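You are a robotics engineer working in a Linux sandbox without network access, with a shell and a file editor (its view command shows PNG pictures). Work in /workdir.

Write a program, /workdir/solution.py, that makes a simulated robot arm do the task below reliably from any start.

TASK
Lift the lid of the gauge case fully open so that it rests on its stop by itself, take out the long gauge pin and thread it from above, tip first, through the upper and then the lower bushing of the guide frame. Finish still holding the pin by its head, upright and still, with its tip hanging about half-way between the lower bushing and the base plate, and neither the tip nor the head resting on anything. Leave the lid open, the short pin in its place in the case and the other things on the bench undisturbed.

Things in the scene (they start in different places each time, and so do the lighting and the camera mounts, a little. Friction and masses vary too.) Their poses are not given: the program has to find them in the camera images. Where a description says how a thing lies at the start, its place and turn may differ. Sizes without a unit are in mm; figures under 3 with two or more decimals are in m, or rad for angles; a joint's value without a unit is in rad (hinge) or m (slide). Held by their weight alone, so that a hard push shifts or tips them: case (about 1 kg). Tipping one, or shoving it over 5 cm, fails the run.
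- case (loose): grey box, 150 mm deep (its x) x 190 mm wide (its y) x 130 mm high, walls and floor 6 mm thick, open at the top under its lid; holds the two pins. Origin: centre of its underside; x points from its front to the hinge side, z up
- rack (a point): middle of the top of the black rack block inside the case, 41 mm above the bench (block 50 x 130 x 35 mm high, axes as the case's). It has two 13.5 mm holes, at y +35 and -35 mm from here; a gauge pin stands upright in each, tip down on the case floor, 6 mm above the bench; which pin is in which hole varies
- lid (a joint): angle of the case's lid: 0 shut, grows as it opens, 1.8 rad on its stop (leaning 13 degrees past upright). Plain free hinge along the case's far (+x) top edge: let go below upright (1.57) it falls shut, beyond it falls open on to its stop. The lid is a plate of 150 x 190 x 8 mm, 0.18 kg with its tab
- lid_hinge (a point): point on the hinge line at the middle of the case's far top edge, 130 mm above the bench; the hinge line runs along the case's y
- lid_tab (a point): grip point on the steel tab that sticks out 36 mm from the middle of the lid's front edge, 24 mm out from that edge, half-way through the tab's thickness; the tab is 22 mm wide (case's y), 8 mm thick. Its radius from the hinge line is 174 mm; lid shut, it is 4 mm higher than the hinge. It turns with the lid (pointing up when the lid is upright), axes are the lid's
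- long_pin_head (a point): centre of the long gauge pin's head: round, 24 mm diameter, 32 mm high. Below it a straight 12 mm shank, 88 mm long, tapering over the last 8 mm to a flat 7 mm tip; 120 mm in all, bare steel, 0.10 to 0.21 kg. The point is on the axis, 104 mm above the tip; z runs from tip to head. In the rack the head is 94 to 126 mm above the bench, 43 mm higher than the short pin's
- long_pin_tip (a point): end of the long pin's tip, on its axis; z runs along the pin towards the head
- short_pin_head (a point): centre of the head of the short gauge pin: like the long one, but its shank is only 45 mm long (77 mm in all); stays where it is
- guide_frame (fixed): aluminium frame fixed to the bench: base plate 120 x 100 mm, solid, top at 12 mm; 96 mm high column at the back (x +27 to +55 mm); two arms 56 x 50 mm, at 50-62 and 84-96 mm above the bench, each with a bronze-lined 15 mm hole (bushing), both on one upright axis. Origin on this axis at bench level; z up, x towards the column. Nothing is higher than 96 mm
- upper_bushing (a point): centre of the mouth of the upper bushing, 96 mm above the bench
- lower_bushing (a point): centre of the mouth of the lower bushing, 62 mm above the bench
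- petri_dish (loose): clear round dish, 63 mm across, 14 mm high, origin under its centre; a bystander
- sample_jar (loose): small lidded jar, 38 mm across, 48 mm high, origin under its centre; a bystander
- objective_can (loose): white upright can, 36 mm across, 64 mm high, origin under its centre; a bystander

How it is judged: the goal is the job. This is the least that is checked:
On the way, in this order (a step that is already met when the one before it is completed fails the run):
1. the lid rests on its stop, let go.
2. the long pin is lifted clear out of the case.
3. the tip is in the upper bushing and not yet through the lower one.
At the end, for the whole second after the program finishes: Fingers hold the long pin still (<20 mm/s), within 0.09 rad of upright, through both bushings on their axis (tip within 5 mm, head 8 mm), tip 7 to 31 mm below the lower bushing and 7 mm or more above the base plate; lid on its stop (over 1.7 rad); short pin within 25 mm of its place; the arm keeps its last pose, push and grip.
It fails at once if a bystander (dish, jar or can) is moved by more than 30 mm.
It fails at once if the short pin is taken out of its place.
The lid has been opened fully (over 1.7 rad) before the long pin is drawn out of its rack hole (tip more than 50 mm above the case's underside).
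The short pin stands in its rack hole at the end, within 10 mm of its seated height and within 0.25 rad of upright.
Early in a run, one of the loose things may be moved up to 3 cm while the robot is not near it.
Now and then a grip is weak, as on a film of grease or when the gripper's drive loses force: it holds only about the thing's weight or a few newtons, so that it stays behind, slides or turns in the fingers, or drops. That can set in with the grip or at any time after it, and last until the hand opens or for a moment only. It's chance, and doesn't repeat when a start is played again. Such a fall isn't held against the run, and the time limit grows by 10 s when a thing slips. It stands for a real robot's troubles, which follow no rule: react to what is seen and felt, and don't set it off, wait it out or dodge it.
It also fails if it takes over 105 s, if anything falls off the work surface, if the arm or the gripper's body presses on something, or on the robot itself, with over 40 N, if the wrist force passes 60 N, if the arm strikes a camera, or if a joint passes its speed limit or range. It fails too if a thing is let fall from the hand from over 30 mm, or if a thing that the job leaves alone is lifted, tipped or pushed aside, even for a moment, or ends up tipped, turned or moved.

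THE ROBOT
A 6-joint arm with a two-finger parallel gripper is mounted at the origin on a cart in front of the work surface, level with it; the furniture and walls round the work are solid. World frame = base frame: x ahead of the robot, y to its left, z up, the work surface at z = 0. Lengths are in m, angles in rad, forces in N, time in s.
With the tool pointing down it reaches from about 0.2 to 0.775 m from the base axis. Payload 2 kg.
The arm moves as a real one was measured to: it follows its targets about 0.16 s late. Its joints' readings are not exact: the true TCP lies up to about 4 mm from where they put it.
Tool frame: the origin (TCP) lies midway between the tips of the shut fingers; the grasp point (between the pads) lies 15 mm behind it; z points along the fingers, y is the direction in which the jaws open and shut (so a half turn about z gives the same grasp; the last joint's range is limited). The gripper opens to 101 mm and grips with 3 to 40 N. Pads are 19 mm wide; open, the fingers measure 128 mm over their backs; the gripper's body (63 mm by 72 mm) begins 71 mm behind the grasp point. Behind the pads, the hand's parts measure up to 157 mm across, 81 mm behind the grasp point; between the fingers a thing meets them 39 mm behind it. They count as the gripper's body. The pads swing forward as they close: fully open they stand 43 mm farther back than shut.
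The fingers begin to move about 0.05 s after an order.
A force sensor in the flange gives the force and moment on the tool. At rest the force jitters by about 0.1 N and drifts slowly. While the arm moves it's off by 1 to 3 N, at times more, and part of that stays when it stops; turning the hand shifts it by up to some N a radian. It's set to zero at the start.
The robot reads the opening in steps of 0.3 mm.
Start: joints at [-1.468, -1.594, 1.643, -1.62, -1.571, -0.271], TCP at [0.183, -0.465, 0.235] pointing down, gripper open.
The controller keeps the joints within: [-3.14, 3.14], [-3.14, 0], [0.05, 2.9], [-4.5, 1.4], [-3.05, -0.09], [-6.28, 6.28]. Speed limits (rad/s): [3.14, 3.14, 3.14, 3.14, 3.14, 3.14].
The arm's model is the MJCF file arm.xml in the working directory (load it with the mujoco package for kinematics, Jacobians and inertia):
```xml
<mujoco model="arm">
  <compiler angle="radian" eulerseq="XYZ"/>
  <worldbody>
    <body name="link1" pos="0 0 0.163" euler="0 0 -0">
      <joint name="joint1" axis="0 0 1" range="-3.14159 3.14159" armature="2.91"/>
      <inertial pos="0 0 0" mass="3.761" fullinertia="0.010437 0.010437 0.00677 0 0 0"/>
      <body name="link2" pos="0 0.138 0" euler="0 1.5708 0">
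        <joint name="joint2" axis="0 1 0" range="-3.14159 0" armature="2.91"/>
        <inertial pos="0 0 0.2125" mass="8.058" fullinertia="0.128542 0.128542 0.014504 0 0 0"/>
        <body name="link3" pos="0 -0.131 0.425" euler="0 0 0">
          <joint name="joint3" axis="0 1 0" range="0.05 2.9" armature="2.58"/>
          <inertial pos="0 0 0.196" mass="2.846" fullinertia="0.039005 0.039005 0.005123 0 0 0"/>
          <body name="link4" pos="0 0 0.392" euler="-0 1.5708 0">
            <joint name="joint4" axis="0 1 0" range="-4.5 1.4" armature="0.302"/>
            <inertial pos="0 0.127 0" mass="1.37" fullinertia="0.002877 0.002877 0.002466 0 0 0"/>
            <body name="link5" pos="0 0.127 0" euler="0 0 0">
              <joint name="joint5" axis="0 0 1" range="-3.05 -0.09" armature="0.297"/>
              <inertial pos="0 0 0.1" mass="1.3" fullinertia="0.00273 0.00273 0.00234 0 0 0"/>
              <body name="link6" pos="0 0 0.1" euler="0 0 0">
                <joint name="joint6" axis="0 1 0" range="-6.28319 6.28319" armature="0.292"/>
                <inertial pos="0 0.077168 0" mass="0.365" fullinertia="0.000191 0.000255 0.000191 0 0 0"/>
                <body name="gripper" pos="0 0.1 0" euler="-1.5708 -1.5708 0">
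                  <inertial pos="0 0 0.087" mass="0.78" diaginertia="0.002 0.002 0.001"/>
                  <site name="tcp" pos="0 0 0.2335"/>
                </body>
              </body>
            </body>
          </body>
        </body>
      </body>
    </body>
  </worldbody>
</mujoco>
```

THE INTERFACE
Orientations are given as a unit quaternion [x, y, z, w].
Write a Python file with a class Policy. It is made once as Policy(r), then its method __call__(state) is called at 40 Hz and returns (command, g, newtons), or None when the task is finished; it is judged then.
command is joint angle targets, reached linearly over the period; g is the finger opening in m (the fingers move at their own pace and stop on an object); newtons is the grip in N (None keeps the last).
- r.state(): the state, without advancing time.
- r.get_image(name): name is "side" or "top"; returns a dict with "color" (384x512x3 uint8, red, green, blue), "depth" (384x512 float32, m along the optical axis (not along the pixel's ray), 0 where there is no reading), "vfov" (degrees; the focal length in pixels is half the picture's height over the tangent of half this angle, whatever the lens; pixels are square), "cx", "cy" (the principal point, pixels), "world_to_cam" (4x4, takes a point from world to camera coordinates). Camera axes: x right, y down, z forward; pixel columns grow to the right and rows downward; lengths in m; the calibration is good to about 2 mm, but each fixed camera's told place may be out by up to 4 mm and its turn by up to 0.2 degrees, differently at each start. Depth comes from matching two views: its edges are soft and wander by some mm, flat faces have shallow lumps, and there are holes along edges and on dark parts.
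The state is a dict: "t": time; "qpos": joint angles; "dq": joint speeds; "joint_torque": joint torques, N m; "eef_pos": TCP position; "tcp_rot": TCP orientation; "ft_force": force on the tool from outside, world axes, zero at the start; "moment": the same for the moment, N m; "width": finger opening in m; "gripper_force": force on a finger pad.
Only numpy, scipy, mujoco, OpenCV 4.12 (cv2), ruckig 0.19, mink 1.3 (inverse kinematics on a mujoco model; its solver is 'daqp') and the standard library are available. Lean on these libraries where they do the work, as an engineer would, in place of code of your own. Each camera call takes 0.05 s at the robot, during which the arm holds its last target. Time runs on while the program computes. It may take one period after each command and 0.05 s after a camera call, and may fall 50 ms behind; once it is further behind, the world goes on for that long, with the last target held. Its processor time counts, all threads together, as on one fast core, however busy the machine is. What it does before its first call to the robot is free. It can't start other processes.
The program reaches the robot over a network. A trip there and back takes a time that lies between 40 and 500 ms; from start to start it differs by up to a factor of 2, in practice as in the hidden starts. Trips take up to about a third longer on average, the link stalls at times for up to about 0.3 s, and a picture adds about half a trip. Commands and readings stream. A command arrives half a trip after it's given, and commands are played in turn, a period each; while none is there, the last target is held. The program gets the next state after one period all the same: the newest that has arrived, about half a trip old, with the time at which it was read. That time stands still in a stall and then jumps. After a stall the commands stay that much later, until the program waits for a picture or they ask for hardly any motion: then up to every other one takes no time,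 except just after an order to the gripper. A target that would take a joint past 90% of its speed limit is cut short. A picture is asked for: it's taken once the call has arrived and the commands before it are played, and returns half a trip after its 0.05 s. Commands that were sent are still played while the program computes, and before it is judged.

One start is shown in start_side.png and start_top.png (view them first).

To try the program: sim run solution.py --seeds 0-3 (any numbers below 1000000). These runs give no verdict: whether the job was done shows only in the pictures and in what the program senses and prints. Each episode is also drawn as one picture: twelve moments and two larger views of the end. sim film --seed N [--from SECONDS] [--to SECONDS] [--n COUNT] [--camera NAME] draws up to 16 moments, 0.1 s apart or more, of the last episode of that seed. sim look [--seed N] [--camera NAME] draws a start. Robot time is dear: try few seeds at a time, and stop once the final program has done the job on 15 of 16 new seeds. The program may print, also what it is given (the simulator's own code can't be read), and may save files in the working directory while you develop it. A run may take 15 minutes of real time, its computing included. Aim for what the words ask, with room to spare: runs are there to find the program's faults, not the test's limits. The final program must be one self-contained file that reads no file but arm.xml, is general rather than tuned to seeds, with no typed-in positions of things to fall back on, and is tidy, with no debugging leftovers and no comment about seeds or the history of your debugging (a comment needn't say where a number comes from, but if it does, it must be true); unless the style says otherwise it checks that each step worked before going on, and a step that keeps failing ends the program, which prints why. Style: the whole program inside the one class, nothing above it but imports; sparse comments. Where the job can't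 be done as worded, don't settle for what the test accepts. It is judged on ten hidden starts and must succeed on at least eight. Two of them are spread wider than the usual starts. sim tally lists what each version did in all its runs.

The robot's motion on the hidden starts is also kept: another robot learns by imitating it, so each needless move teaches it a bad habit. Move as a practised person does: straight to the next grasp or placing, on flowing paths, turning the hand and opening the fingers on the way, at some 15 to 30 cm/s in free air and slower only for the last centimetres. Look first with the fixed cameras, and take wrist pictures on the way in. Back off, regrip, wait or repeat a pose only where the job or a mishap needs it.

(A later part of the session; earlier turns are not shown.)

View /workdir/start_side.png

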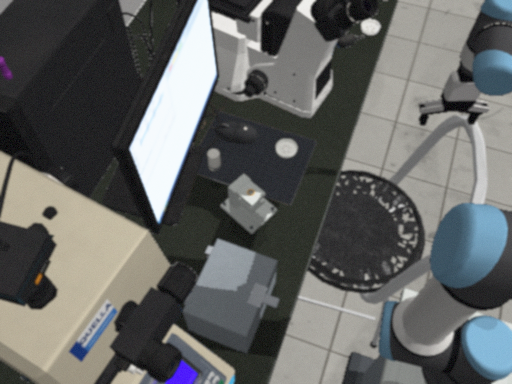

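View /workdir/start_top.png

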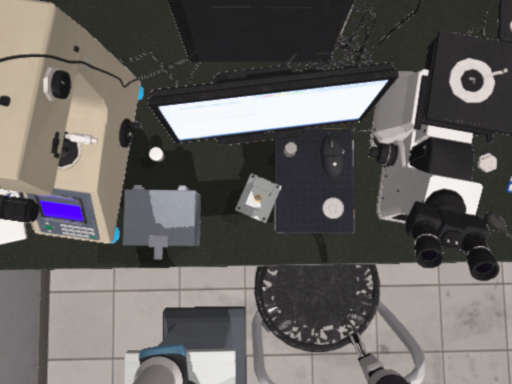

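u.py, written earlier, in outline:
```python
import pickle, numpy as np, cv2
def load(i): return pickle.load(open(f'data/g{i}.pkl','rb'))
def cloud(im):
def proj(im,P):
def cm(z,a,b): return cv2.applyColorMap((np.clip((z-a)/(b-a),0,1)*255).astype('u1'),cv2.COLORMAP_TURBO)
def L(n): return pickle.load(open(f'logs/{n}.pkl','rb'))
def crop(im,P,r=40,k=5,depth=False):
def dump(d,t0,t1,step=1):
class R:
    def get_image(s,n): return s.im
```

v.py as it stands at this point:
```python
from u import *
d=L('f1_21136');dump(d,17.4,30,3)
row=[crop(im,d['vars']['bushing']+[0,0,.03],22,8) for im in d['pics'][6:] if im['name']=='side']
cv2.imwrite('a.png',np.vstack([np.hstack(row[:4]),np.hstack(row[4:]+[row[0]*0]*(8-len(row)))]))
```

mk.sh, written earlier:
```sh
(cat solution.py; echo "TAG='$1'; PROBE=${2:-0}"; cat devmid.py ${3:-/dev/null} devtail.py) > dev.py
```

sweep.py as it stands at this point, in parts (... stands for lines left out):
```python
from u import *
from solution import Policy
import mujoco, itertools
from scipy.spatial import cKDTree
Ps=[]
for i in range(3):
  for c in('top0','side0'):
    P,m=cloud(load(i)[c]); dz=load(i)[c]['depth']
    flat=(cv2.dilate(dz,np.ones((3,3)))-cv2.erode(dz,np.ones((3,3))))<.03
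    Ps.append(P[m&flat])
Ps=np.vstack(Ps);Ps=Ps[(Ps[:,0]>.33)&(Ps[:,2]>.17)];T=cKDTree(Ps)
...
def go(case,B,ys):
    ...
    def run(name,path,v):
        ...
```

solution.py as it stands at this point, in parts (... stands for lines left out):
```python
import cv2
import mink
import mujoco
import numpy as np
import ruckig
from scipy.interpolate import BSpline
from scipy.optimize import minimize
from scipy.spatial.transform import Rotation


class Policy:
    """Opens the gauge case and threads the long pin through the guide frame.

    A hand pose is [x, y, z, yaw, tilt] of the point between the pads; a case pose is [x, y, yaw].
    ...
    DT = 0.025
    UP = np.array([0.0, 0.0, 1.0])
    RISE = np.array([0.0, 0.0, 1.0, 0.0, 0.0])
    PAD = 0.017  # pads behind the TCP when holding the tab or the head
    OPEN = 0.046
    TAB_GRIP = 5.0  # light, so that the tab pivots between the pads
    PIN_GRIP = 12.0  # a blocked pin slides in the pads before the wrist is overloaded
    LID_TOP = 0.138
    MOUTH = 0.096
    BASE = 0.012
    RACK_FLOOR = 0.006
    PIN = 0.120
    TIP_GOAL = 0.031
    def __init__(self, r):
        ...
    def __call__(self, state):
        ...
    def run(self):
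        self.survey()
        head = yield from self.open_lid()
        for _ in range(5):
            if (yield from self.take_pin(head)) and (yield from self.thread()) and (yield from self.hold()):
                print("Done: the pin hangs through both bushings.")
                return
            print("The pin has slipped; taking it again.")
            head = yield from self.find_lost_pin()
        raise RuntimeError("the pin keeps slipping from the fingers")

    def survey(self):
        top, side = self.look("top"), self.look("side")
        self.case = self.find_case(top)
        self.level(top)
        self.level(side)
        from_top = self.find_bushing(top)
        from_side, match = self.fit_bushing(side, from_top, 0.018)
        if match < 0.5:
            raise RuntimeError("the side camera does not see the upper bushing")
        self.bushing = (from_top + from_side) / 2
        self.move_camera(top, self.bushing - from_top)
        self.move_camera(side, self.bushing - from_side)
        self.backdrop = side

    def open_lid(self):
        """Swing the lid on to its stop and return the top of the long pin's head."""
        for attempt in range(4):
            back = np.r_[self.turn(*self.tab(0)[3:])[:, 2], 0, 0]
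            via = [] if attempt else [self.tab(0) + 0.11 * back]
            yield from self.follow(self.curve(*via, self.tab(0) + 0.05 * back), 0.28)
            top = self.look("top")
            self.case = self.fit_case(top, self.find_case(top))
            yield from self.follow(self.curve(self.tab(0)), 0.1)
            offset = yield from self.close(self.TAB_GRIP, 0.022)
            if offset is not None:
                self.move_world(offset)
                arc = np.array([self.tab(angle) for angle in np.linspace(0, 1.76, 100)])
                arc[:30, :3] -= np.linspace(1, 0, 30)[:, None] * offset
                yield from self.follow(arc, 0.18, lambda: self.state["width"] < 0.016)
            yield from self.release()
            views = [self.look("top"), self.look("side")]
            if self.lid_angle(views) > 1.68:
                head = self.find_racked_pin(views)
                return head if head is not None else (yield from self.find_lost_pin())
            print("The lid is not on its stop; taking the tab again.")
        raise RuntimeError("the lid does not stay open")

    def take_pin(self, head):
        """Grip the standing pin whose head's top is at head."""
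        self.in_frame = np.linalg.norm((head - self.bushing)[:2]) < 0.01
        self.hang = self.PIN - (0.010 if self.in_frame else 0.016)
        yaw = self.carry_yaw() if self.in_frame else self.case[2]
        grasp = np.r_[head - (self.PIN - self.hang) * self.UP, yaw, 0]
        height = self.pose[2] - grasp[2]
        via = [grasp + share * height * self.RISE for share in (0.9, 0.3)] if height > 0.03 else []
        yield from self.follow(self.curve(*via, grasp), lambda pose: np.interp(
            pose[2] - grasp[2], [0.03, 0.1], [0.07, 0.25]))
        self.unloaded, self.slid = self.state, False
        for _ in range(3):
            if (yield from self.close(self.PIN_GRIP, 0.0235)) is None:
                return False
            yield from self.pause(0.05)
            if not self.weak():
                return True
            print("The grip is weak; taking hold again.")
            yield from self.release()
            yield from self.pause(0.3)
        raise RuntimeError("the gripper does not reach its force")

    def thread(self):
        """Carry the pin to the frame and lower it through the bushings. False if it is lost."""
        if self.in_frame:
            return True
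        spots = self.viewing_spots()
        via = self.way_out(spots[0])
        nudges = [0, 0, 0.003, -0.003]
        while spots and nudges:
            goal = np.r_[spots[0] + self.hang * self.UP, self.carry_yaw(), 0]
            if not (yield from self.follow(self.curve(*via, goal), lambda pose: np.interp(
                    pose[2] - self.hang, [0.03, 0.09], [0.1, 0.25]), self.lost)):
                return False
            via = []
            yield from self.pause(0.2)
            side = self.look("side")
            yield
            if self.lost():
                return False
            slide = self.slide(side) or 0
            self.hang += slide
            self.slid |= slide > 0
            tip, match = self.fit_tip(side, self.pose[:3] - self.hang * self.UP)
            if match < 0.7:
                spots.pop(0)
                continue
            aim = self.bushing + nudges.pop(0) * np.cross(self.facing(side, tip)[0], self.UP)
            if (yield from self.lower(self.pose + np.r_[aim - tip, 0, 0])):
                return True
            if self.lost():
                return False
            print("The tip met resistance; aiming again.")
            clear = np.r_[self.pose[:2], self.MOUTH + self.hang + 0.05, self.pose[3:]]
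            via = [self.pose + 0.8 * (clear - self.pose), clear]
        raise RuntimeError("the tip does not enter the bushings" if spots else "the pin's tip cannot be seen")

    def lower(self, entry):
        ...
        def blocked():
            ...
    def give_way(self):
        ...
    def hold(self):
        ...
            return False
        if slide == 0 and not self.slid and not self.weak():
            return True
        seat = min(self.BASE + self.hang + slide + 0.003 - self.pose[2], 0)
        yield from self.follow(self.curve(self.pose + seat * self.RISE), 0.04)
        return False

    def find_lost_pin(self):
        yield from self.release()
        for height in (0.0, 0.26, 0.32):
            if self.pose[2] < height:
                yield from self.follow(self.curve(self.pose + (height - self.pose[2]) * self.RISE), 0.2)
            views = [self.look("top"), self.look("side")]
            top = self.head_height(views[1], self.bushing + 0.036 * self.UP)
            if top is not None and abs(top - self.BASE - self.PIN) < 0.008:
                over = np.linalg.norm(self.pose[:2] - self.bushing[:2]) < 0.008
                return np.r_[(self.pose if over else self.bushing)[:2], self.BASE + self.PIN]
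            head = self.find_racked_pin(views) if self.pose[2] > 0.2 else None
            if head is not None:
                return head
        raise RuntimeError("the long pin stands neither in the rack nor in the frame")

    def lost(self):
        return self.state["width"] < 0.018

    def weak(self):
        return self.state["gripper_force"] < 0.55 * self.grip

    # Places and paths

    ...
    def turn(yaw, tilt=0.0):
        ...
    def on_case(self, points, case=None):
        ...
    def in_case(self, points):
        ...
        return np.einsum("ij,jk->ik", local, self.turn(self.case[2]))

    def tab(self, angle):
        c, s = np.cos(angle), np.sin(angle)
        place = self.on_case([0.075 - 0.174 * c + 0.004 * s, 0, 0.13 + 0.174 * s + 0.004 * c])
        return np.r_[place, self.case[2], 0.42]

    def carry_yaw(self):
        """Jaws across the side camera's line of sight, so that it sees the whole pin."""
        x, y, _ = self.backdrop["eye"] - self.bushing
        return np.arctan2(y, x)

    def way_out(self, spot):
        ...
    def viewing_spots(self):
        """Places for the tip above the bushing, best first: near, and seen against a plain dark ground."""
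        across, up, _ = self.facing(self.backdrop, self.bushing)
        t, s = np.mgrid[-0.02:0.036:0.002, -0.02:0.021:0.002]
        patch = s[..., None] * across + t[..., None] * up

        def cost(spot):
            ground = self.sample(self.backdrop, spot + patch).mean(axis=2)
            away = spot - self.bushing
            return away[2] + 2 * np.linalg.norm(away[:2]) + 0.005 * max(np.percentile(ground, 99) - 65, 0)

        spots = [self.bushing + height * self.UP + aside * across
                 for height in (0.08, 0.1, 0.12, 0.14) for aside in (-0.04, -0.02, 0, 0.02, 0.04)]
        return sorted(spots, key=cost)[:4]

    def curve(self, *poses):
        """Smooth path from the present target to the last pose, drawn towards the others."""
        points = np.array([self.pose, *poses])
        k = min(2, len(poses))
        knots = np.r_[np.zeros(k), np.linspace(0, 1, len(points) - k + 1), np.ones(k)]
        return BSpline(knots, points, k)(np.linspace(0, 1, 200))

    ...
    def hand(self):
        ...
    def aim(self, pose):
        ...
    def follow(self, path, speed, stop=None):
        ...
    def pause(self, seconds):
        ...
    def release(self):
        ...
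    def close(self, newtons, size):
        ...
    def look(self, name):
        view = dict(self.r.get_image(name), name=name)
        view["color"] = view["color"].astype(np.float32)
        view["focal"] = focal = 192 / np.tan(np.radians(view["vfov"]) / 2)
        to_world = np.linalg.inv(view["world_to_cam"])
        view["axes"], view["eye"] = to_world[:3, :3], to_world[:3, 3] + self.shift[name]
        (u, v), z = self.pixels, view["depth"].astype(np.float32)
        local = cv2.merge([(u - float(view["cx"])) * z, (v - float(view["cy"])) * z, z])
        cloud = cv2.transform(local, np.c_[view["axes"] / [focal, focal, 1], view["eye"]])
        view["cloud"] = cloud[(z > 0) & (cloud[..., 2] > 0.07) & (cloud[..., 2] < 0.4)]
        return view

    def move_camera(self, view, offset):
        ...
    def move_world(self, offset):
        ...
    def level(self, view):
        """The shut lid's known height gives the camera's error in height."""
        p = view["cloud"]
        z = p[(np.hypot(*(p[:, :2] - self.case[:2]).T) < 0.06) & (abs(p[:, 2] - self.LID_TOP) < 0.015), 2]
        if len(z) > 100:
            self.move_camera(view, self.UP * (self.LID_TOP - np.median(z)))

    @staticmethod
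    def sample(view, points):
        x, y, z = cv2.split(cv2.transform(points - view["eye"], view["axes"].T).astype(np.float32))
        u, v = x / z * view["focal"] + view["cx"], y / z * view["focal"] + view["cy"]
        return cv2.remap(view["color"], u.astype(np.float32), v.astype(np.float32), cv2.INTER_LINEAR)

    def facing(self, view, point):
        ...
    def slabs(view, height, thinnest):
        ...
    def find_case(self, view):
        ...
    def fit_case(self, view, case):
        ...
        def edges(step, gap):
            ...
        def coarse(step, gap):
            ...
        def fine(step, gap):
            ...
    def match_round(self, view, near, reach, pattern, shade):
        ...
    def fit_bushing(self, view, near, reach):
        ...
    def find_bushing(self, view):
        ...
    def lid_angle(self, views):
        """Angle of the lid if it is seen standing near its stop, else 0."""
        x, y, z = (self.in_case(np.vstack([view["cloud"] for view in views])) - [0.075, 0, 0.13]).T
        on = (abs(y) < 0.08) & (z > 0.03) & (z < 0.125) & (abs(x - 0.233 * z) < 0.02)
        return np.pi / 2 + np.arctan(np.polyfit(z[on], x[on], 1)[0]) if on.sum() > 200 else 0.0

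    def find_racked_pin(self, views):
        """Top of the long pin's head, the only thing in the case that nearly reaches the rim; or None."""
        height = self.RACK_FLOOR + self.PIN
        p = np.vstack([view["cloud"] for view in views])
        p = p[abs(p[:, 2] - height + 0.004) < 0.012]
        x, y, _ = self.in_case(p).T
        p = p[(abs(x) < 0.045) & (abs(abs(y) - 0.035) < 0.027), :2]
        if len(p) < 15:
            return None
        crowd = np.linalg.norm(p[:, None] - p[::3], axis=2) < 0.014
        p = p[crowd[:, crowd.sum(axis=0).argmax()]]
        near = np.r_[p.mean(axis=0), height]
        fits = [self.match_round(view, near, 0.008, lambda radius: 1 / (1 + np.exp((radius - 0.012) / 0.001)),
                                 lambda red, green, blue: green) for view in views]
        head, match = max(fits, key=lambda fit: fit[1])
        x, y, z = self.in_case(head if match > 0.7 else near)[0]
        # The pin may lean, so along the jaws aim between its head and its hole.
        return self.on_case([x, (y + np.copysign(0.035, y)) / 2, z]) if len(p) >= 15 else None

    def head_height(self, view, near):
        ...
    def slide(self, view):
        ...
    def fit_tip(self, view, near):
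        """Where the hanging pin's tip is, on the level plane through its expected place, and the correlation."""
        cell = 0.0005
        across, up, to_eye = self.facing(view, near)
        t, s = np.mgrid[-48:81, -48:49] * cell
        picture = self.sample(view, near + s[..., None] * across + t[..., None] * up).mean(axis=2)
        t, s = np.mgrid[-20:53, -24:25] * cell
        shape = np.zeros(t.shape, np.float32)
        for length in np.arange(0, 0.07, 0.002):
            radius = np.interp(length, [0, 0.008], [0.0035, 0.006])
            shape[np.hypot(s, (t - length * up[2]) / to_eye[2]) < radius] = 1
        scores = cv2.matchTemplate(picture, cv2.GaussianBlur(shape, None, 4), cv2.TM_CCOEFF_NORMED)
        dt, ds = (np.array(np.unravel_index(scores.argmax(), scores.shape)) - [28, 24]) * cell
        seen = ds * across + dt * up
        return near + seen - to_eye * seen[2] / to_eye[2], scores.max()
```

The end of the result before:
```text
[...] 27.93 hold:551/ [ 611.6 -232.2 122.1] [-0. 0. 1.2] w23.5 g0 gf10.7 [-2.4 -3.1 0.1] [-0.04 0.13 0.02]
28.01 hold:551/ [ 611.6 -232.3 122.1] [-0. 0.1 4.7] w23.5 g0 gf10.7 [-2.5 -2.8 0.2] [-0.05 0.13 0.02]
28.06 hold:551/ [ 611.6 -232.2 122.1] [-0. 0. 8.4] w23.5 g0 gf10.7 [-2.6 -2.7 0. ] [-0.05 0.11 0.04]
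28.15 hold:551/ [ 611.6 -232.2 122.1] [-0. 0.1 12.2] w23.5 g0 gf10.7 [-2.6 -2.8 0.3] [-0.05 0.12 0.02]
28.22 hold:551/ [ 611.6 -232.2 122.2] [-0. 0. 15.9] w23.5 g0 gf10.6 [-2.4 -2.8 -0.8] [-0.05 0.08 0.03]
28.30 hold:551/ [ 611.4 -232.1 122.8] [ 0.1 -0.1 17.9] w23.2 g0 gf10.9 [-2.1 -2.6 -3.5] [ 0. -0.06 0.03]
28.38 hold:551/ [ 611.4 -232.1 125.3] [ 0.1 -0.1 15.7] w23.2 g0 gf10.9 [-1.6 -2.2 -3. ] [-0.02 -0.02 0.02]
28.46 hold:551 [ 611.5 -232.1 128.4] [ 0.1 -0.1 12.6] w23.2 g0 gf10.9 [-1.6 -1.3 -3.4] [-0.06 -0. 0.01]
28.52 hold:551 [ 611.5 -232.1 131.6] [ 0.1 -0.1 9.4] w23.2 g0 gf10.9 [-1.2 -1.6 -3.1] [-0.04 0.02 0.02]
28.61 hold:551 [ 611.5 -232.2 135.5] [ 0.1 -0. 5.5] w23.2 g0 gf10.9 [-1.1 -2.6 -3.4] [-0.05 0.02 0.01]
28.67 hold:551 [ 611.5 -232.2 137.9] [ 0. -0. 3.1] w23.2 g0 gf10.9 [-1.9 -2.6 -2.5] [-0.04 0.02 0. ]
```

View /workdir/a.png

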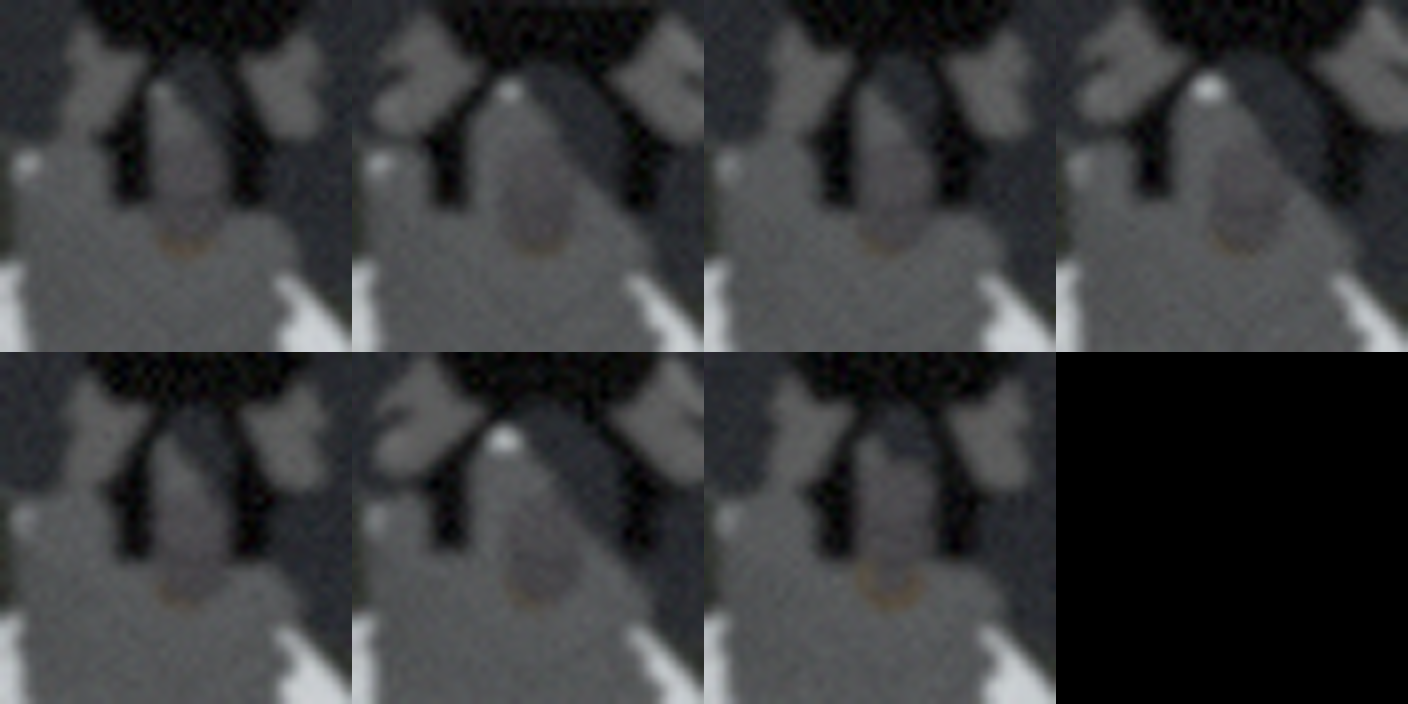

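```bash
cd /workdir; python - <<'E'
s=open('solution.py').read()
def rep(a,b):
    global s
    assert s.count(a)==1,a
    s=s.replace(a,b)
rep("for _ in range(5):\n            if (yield from self.take_pin","for _ in range(7):\n            if (yield from self.take_pin")
rep("self.curve(self.tab(0)), 0.1)","self.curve(self.tab(0) + 0.035 * back, self.tab(0)), 0.1)")
rep("if match < 0.5:","if match < 0.45:")
rep("            if match < 0.7:\n                spots","            if match < (0.92 if len(spots) > 1 else 0.7):\n                spots")
rep("np.mgrid[-48:81, -48:49]","np.mgrid[-56:89, -64:65]")
rep("- [28, 24]) * cell","- [36, 40]) * cell")
a=s.index('    def find_lost_pin'); b=s.index('    def lost(')
s=s[:a]+'''    def find_lost_pin(self):
        """Top of the head of the pin where it stands again, in the frame or in the rack."""
        yield from self.release()
        over_frame = np.linalg.norm(self.pose[:2] - self.bushing[:2]) < 0.012
        for height in (0.0 if over_frame else 0.24, 0.28, 0.33):
            if self.pose[2] < height:
                yield from self.follow(self.curve(self.pose + (height - self.pose[2]) * self.RISE), 0.2)
            side = self.look("side")
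            head = np.r_[(self.pose if over_frame else self.bushing)[:2], self.BASE + self.PIN]
            seen = self.head_height(side, head)
            if seen is not None and abs(seen - head[2]) < 0.008:
                return head
            head = self.find_racked_pin([self.look("top"), side]) if height else None
            if head is not None:
                return head
        raise RuntimeError("the long pin stands neither in the rack nor in the frame")

'''+s[b:]
rep("np.linalg.norm((head - self.bushing)[:2]) < 0.01\n","np.linalg.norm((head - self.bushing)[:2]) < 0.02\n")
rep("        self.hang = self.PIN - (0.010 if self.in_frame else 0.016)\n","        self.hang = self.PIN - (0.010 if self.in_frame else 0.016)  # tip below the pads\n")
rep("        self.level(top)\n","        self.level(top)\n")
open('solution.py','w').write(s)
E
sim run solution.py --seeds 100-107
```

```text
seed 100: ran (22.53 s)
  peaks (forces smoothed over 0.04 s; joint_speed as a share of its limit): {'wrist_N': 6.08, 'joint_speed': 0.54}
  printed:
    Done: the pin hangs through both bushings.
seed 101: ran (19.23 s)
  peaks (forces smoothed over 0.04 s; joint_speed as a share of its limit): {'wrist_N': 5.45, 'joint_speed': 0.59}
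  printed:
    Done: the pin hangs through both bushings.
seed 102: ran (19.26 s)
  peaks (forces smoothed over 0.04 s; joint_speed as a share of its limit): {'wrist_N': 5.49, 'joint_speed': 0.53}
  printed:
    Done: the pin hangs through both bushings.
seed 103: ran (27.15 s)
  peaks (forces smoothed over 0.04 s; joint_speed as a share of its limit): {'wrist_N': 19.12, 'joint_speed': 0.37}
  printed:
    The pin has slipped; taking it again.
    Done: the pin hangs through both bushings.
seed 104: ran (19.04 s)
  peaks (forces smoothed over 0.04 s; joint_speed as a share of its limit): {'wrist_N': 8.2, 'joint_speed': 0.52}
  printed:
    Done: the pin hangs through both bushings.
seed 105: ran (19.26 s)
  peaks (forces smoothed over 0.04 s; joint_speed as a share of its limit): {'wrist_N': 4.65, 'joint_speed': 0.57}
  printed:
    Done: the pin hangs through both bushings.
seed 106: ran (19.59 s)
  peaks (forces smoothed over 0.04 s; joint_speed as a share of its limit): {'wrist_N': 6.77, 'joint_speed': 0.54}
  printed:
    Done: the pin hangs through both bushings.
seed 107: ran (20.14 s)
  peaks (forces smoothed over 0.04 s; joint_speed as a share of its limit): {'wrist_N': 3.69, 'joint_speed': 0.45}
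  printed:
    Done: the pin hangs through both bushings.
seed 100 drawn, picture: /workdir/pics/film_40_100.png
seed 101 drawn, picture: /workdir/pics/film_40_101.png
seed 102 drawn, picture: /workdir/pics/film_40_102.png
seed 103 drawn, picture: /workdir/pics/film_40_103.png
seed 104 drawn, picture: /workdir/pics/film_40_104.png
seed 105 drawn, picture: /workdir/pics/film_40_105.png
seed 106 drawn, picture: /workdir/pics/film_40_106.png
seed 107 drawn, picture: /workdir/pics/film_40_107.png
8 run
```

```bash
cd /workdir; cat > ends.py <<'E'
import cv2,glob,sys,os,numpy as np
r=[]
for s in sys.argv[1:]:
    im=cv2.imread(max(glob.glob(f'pics/film_*_{s}.png'),key=os.path.getmtime))
    c=np.hstack([im[800:1080,130:440],im[800:1080,740:1010]]);cv2.putText(c,s,(5,20),0,.7,(0,255,255),2);r.append(cv2.resize(c,None,fx=1.6,fy=1.6))
cv2.imwrite('a.png',np.vstack([np.hstack(r[i:i+2]) for i in range(0,len(r),2)]))
E
python ends.py 100 101 102 103 104 105 106 107; sim film --seed 103 --from 11 --to 22 --n 16
```

View /workdir/a.png

```text
picture: /workdir/pics/part_0_103.png
```

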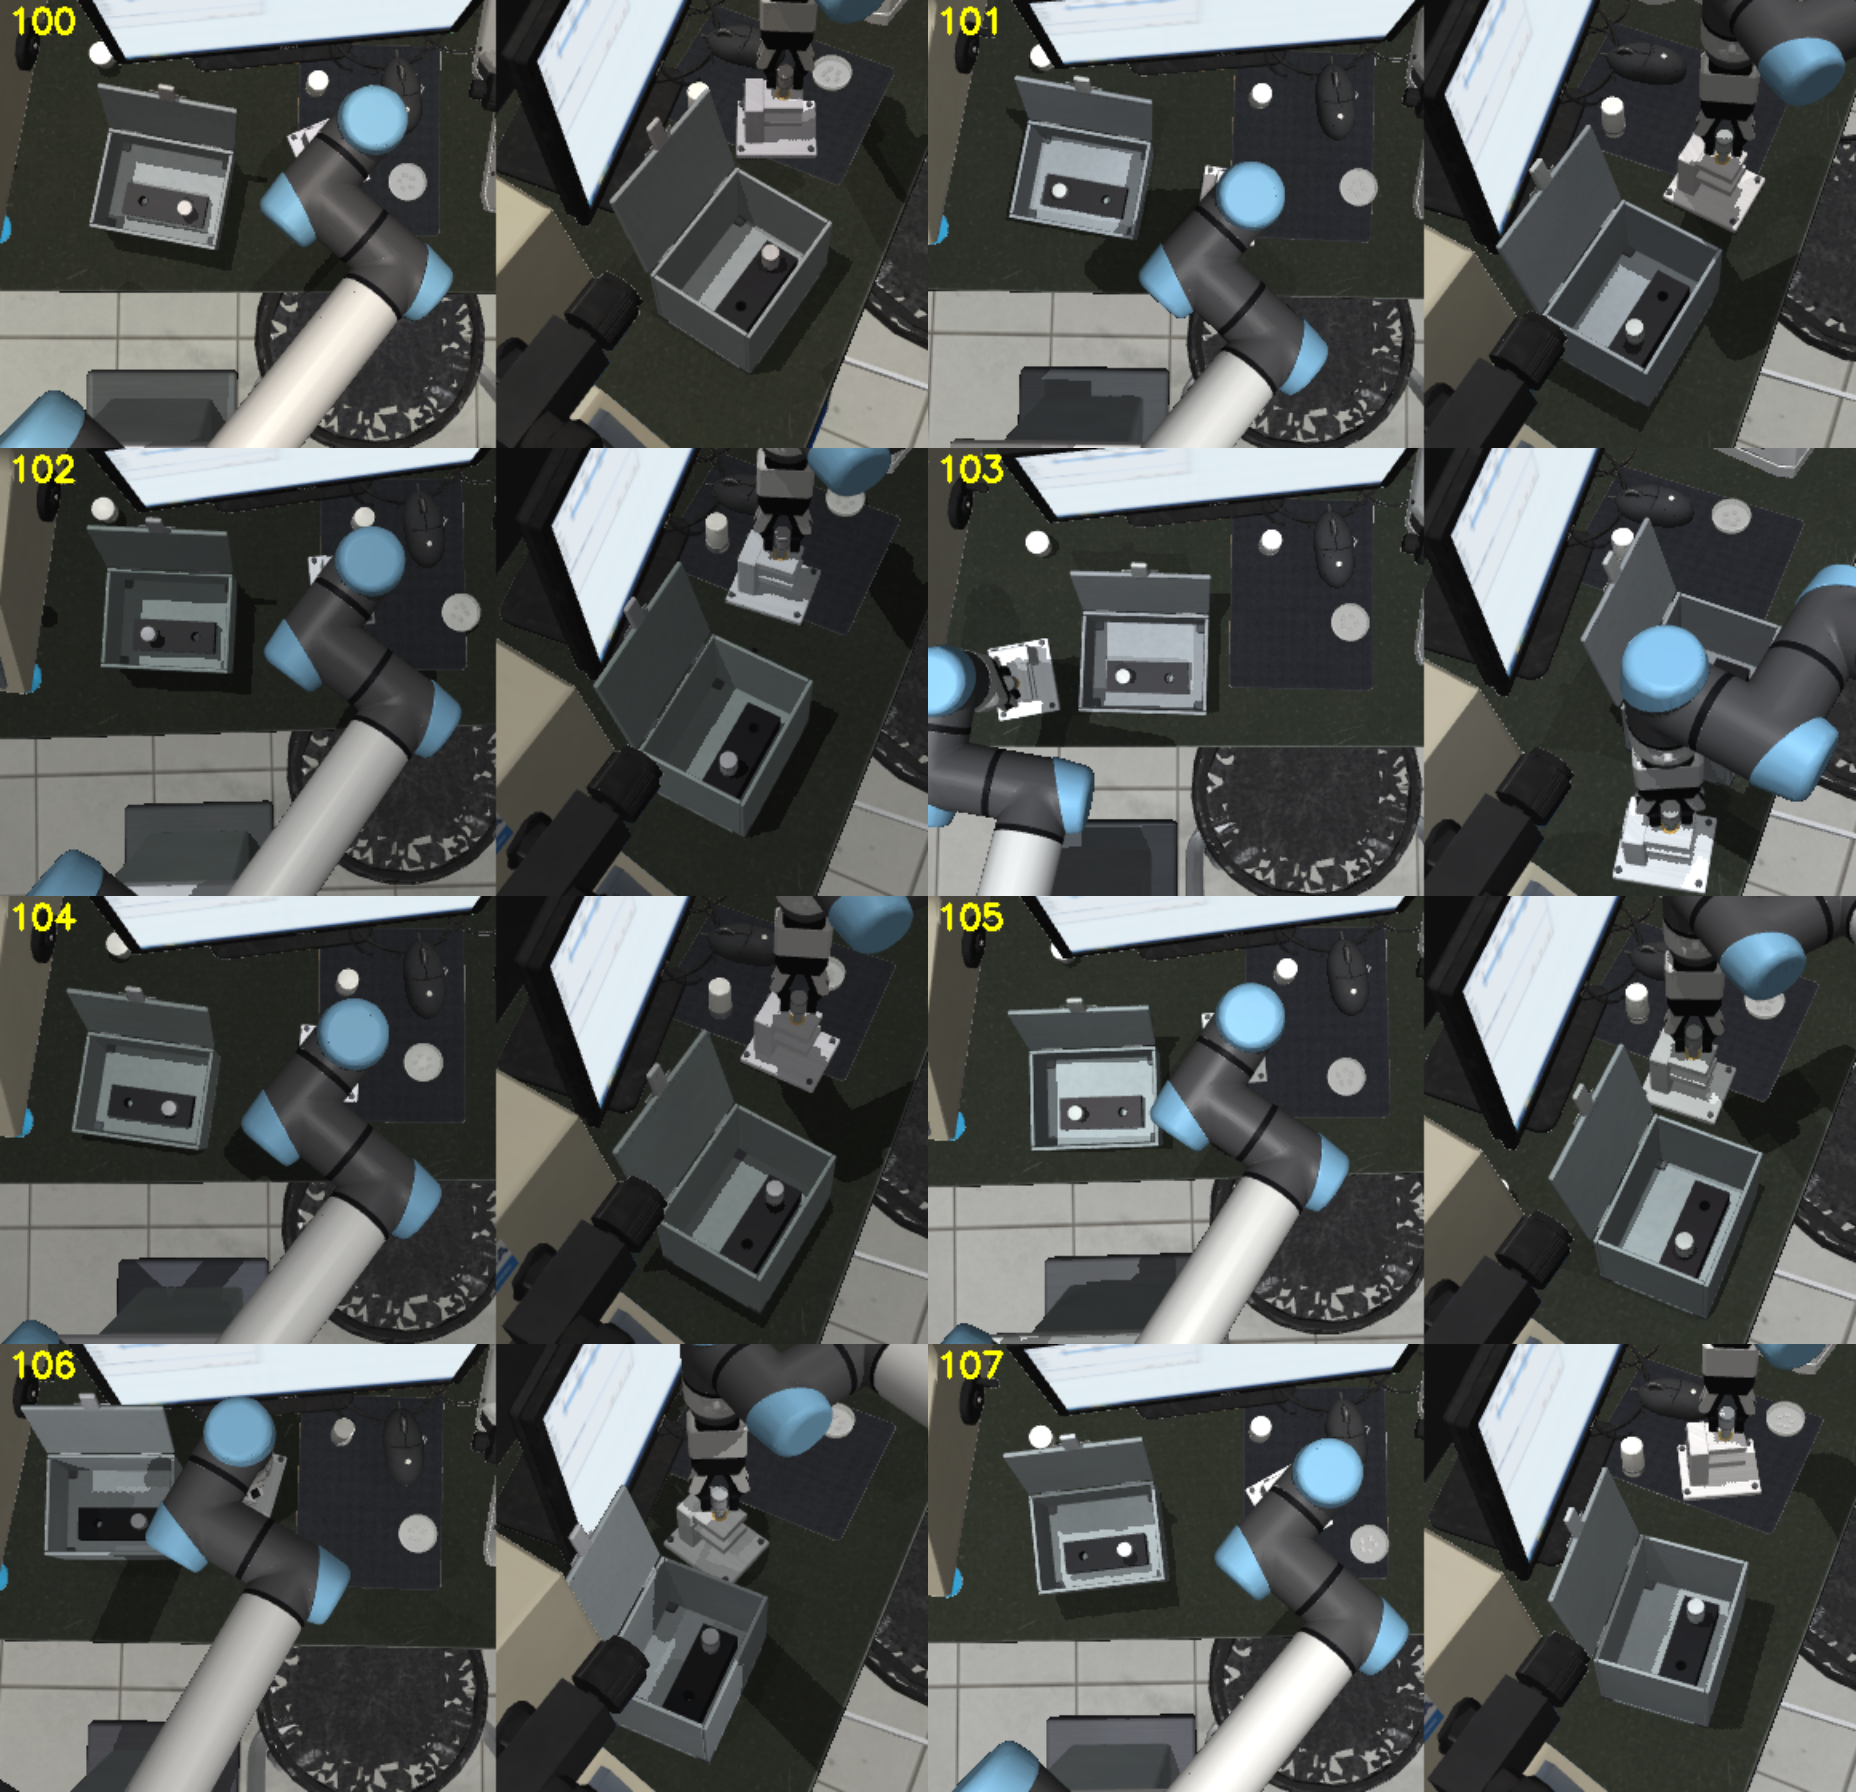

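View /workdir/pics/part_0_103.png

```bash
cd /workdir; for i in $(seq 200 247); do f=$(sim look --seed $i --camera top | awk '{print $2}'); cp $f data/look_$i.png; done; python - <<'E'
import cv2,numpy as np
r=[]
for i in range(200,248):
    c=cv2.imread(f'data/look_{i}.png')[100:280,90:400].copy();cv2.putText(c,str(i),(5,20),0,.7,(0,255,255),2);r.append(c)
cv2.imwrite('b.png',np.vstack([np.hstack(r[i:i+6]) for i in range(0,48,6)]))
E
```

View /workdir/b.png

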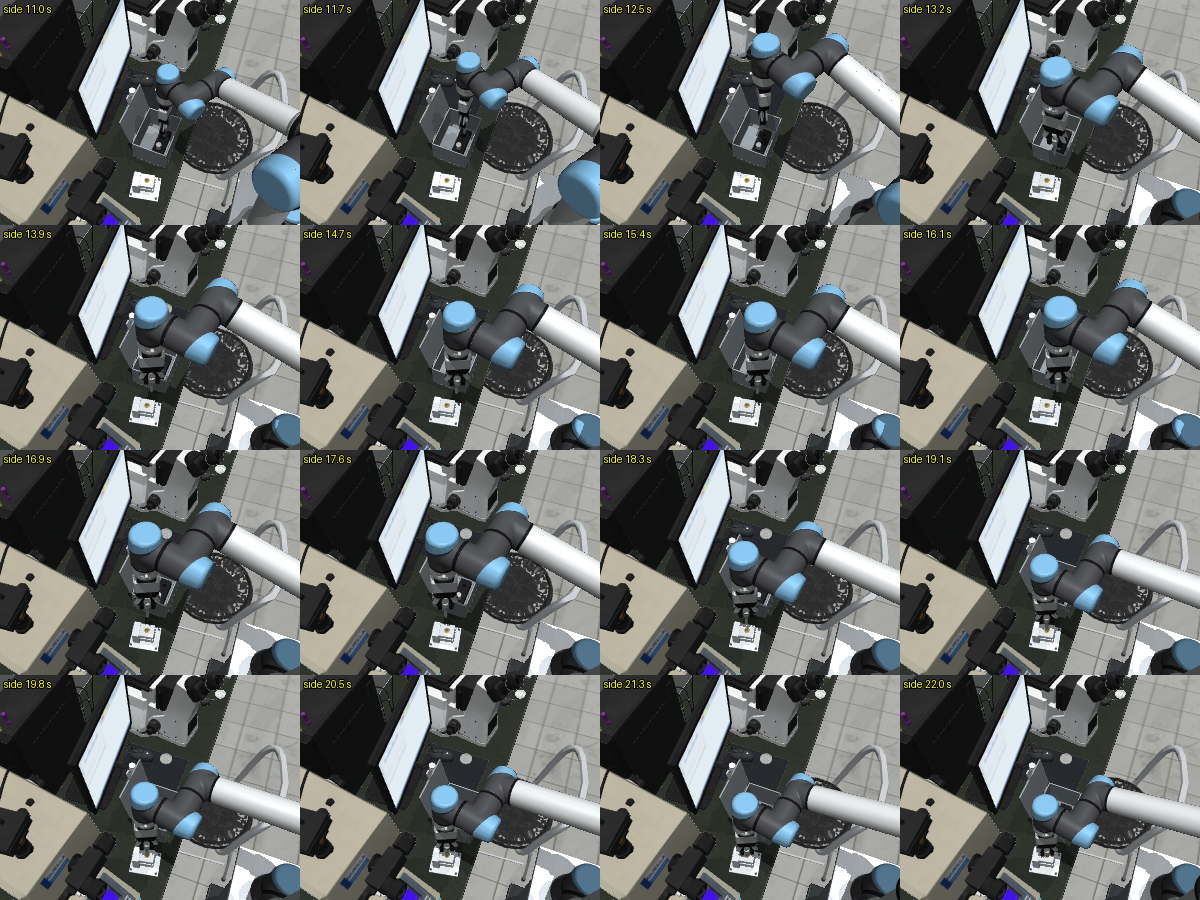

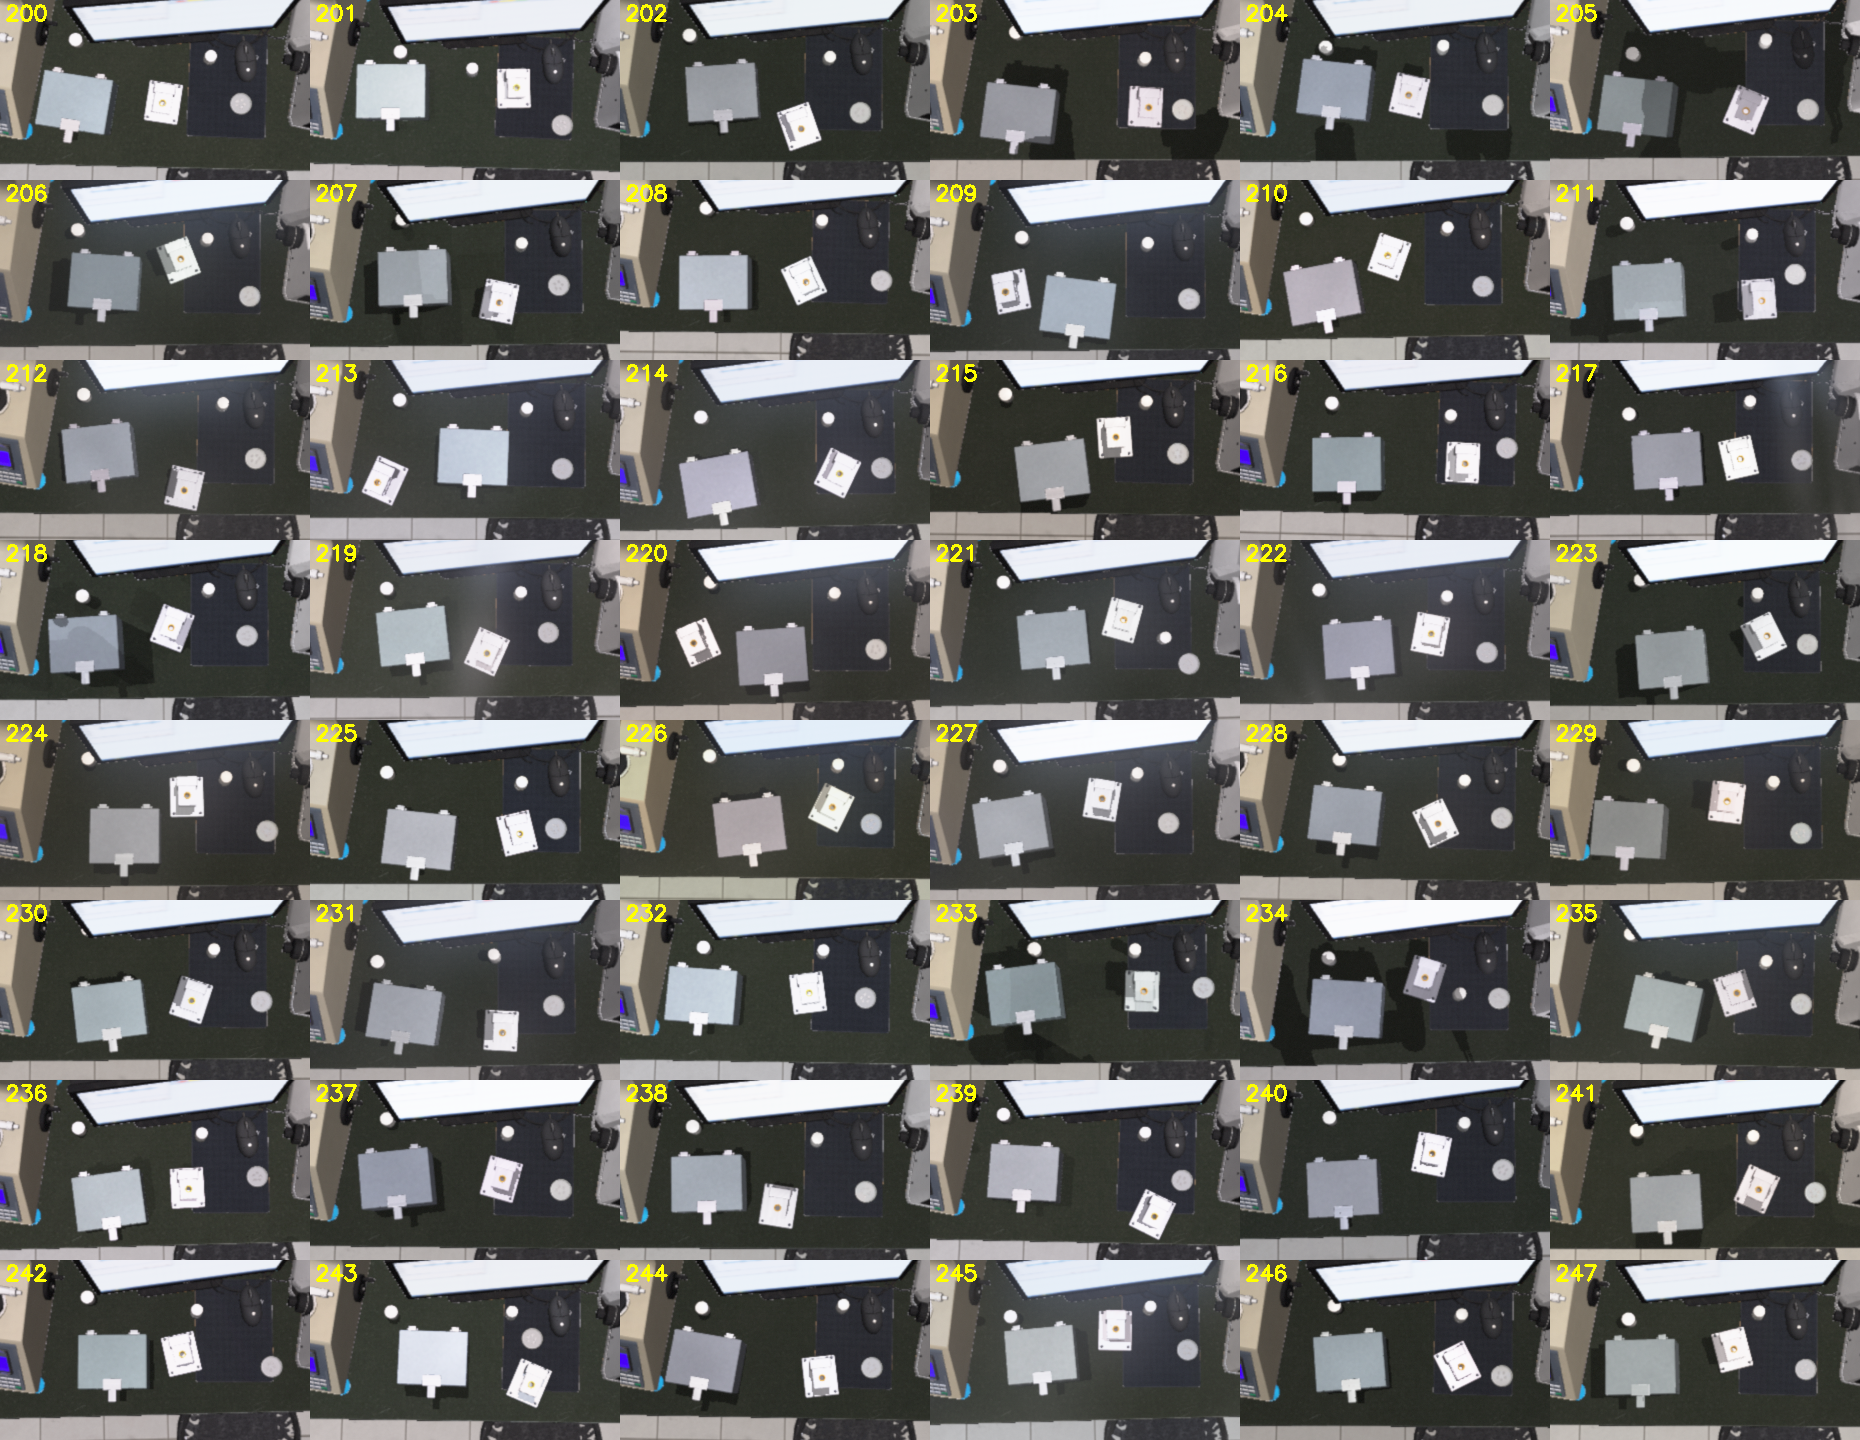

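```bash
cd /workdir; python - <<'E'
s=open('solution.py').read()
def rep(a,b):
    global s
    assert s.count(a)==1,a
    s=s.replace(a,b)
a=s.index('    def carry_yaw'); b=s.index('    def curve(')
s=s[:a]+'''    def carry_turn(self):
        """Yaw and tilt that show the side camera the whole pin: jaws across its view, hand leaning out of it."""
        x, y, z = self.facing(self.backdrop, self.bushing)[2]
        return np.array([np.arctan2(y, x), np.clip(0.55 - np.arccos(z), 0, 0.25)])

    def way_out(self, spot):
        """Straight up out of the rack, then past the open lid."""
        start, end = self.in_case([self.pose[:3], spot])
        share = np.clip((0.13 - start[1] * np.sign(end[1])) / abs(end[1] - start[1]), 0.4, 0.8)
        side = start + share * (end - start)
        side = self.on_case([min(side[0], 0.0), side[1], max(end[2], 0.18) + self.hang])
        turn = self.pose[3:] + share * (self.carry_turn() - self.pose[3:])
        return [self.pose + 0.05 * self.RISE, self.pose + 0.17 * self.RISE, np.r_[side, turn]]

    def viewing_spots(self):
        """Places for the tip near the bushing, best first: seen against bare dark bench, with room for the hand."""
        across, up, to_eye = self.facing(self.backdrop, self.bushing)
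        rise, aside, nearer = np.meshgrid(np.arange(0.06, 0.15, 0.02), np.arange(-0.1, 0.11, 0.02), [0, 0.025])
        away = np.c_[aside.ravel(), nearer.ravel(), rise.ravel()] @ [across, np.cross(across, self.UP), self.UP]
        spots = self.bushing + away
        t, s = np.mgrid[-0.014:0.031:0.004, -0.016:0.017:0.004].reshape(2, -1, 1)
        patches = spots[:, None] + s * across + t * up
        glare = np.sort(self.sample(self.backdrop, patches).mean(axis=2))[:, -2]
        height = np.percentile(self.sample(self.backdrop, patches, "height"), 90, axis=1)
        crowded = self.furniture.query_ball_point(spots[:, :2], 0.075, return_length=True) > 15
        x, y, _ = self.in_case(spots).T
        crowded |= (x > 0.02) & (abs(y) < 0.15)
        cost = (away[:, 2] + 1.5 * np.linalg.norm(away[:, :2], axis=1) + crowded
                + np.clip(0.01 * (glare - 65), 0, 0.4) + np.clip(10 * (height - 0.04), 0, 0.3))
        return list(spots[np.argsort(cost)[:4]])

'''+s[b:]
rep('''        yaw = self.carry_yaw() if self.in_frame else self.case[2]
        grasp = np.r_[head - (self.PIN - self.hang) * self.UP, yaw, 0]
''','''        yaw, tilt = self.carry_turn()
        grasp = np.r_[head - (self.PIN - self.hang) * self.UP, yaw if self.in_frame else self.case[2], tilt]
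''')
rep("self.carry_yaw(), 0]","self.carry_turn()]")
rep('''(cloud[..., 2] < 0.4)]
''','''(cloud[..., 2] < 0.7)]
        view["height"] = np.where(z > 0, cloud[..., 2], np.float32(0))
''')
rep("def sample(view, points):",'def sample(view, points, layer="color"):')
rep('cv2.remap(view["color"],','cv2.remap(view[layer],')
rep('''        self.backdrop = side
''','''        self.backdrop = side
        p = top["cloud"][top["cloud"][:, 2] > 0.2, :2]
        self.furniture = cKDTree(p[np.hypot(*(p - self.bushing[:2]).T) < 0.2])
''')
rep("from scipy.spatial.transform","from scipy.spatial import cKDTree\nfrom scipy.spatial.transform")
rep('''        x, y, z = (self.in_case(np.vstack([view["cloud"] for view in views])) - [0.075, 0, 0.13]).T
''','''        p = np.vstack([view["cloud"] for view in views])
        x, y, z = (self.in_case(p[abs(p[:, 2] - 0.21) < 0.05]) - [0.075, 0, 0.13]).T
''')
rep("across, up, to_eye = self.facing(self.backdrop, self.bushing)","across, up, _ = self.facing(self.backdrop, self.bushing)")
open('solution.py','w').write(s)
E
cat > v.py <<'E'
from u import *
import glob,time
from solution import Policy
class RR:
    def get_image(s,n): return s.d['pics'][n=='side']
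for f in sorted(glob.glob('logs/e[34]*.pkl')):
    r=RR();r.d=pickle.load(open(f,'rb'));p=Policy(r);t=time.process_time();p.survey();t1=time.process_time();sp=p.viewing_spots();t2=time.process_time()
    print(f,p.bushing[:2],p.carry_turn(),((np.array(sp)-p.bushing)*1e3).round().tolist(),round(t1-t,3),round(t2-t1,3))
E
python v.py; sh mk.sh e5; sim run dev.py --seeds 103,209,213,220 | grep -v drawn
```

```text
logs/e3_20271.pkl [ 0.5527 -0.1605] [1.946  0.0594] [[-37.0, -15.0, 60.0], [-19.0, -7.0, 100.0], [-37.0, -15.0, 80.0], [0.0, 0.0, 140.0]] 0.086 0.006
logs/e3_21130.pkl [ 0.528  -0.3515] [1.8444 0.    ] [[-19.0, -5.0, 80.0], [-39.0, -11.0, 60.0], [-19.0, -5.0, 100.0], [-39.0, -11.0, 80.0]] 0.048 0.003
logs/e3_21136.pkl [ 0.6152 -0.2339] [2.0195 0.    ] [[-36.0, -17.0, 60.0], [-18.0, -9.0, 100.0], [-36.0, -17.0, 80.0], [-18.0, -9.0, 120.0]] 0.042 0.004
logs/e3_21223.pkl [ 0.4792 -0.2632] [1.7807 0.0047] [[0.0, 0.0, 80.0], [0.0, 0.0, 100.0], [20.0, 4.0, 80.0], [-20.0, -4.0, 80.0]] 0.04 0.003
logs/e3_21681.pkl [ 0.491  -0.2598] [1.8119 0.0014] [[0.0, 0.0, 80.0], [0.0, 0.0, 100.0], [19.0, 5.0, 80.0], [-19.0, -5.0, 80.0]] 0.042 0.004
logs/e4_20211.pkl [ 0.5977 -0.3414] [1.9111 0.    ] [[0.0, 0.0, 80.0], [0.0, 0.0, 100.0], [0.0, 0.0, 120.0], [0.0, 0.0, 140.0]] 0.042 0.003
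logs/e4_21055.pkl [ 0.4691 -0.2912] [1.7742 0.0007] [[0.0, 0.0, 80.0], [0.0, 0.0, 100.0], [-20.0, -4.0, 80.0], [-39.0, -8.0, 80.0]] 0.043 0.003
logs/e4_21361.pkl [ 0.578  -0.2588] [1.9115 0.    ] [[0.0, 0.0, 100.0], [-19.0, -7.0, 80.0], [0.0, 0.0, 120.0], [-19.0, -7.0, 100.0]] 0.045 0.004
logs/e4_22392.pkl [ 0.5483 -0.299 ] [1.9005 0.    ] [[19.0, 6.0, 120.0], [-65.0, 4.0, 60.0], [19.0, 6.0, 140.0], [57.0, 19.0, 80.0]] 0.043 0.003
logs/e4_22531.pkl [ 0.4979 -0.3072] [1.8047 0.    ] [[0.0, 0.0, 80.0], [-19.0, -5.0, 100.0], [-19.0, -5.0, 80.0], [-19.0, -5.0, 120.0]] 0.041 0.003
logs/e4_23559.pkl [ 0.5243 -0.301 ] [1.8707 0.    ] [[-38.0, -12.0, 60.0], [-38.0, -12.0, 80.0], [-38.0, -12.0, 100.0], [-46.0, 12.0, 100.0]] 0.041 0.004
logs/e4_24257.pkl [ 0.5367 -0.3545] [1.8375 0.    ] [[-58.0, -16.0, 60.0], [-64.0, 8.0, 60.0], [58.0, 16.0, 80.0], [-58.0, -16.0, 80.0]] 0.059 0.005
logs/e4_24267.pkl [ 0.5313 -0.1662] [1.9406 0.06  ] [[0.0, 0.0, 120.0], [-19.0, -7.0, 100.0], [-37.0, -14.0, 80.0], [0.0, 0.0, 140.0]] 0.043 0.004
seed 103: ran (20.04 s)
  peaks (forces smoothed over 0.04 s; joint_speed as a share of its limit): {'wrist_N': 8.65, 'joint_speed': 0.35}
  printed:
    4.7 close [-0.3 -7.3 -0. ] 22.2 6.1
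    lid 1.81 case [ 516.9 -152.9  -37.1] B [491.1  49. ]
    10.6 close [-0.  -0.6 -0. ] 23.5 10.6
      head dz 2.9
    14.0 tip [0.5 1.  0. ] 0.94 spot [73.  32.7 60. ]
      head dz 2.2
    hold True dM/0.3 [ 0.  -0.1 -0.1] dF [1.  0.2 0.1]
    Done: the pin hangs through both bushings.
    log logs/e5_22699.pkl min gf while holding [10.5]
seed 209: ran (18.78 s)
  peaks (forces smoothed over 0.04 s; joint_speed as a share of its limit): {'wrist_N': 6.21, 'joint_speed': 0.41}
  printed:
    4.1 close [-0.1 -1.1  0. ] 21.9 7.0
    lid 1.83 case [ 512.7 -150.8 -135. ] B [558.4  51.6]
    9.7 close [-0.2 -1.4 -0. ] 23.5 11.1
      head dz 0.2
    13.0 tip [ 1.  -1.3  0. ] 0.99 spot [  0.  -0. 140.]
      head dz -0.3
    hold True dM/0.3 [ 0.  -0.1  0. ] dF [ 0.6 -0.3 -0.4]
    Done: the pin hangs through both bushings.
    log logs/e5_20655.pkl min gf while holding [10.8]
seed 213: ran (19.12 s)
  peaks (forces smoothed over 0.04 s; joint_speed as a share of its limit): {'wrist_N': 6.43, 'joint_speed': 0.46}
  printed:
    4.6 close [ 0.   0.4 -0. ] 21.9 6.8
    lid 1.80 case [ 563.1 -187.7  -41.4] B [492.4  82.3]
    10.2 close [-0.1 -3.1 -0. ] 23.8 10.7
      head dz 1.9
    13.4 tip [-3.4  6.7  0. ] 0.97 spot [-53.1 -27.9  60. ]
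      head dz 2.5
    hold True dM/0.3 [ 0.5 -0.2 -0.1] dF [-0.8 -0.2 -0.4]
    Done: the pin hangs through both bushings.
    log logs/e5_20660.pkl min gf while holding [10.6]
seed 220: ran (18.33 s)
  peaks (forces smoothed over 0.04 s; joint_speed as a share of its limit): {'wrist_N': 4.21, 'joint_speed': 0.44}
  printed:
    4.1 close [-0.   0.4  0. ] 21.9 6.7
    lid 1.78 case [ 530.2 -166.3   52.5] B [572.5  57. ]
    9.6 close [ 0.  -0.8 -0. ] 23.5 10.7
      head dz -1.1
    12.7 tip [3.6 1.8 0. ] 0.99 spot [  0.  -0. 120.]
      head dz 1.8
    hold True dM/0.3 [ 0.  0. -0.] dF [-0.6  1.8  0.4]
    Done: the pin hangs through both bushings.
    log logs/e5_20627.pkl min gf while holding [10.6]
4 run
```

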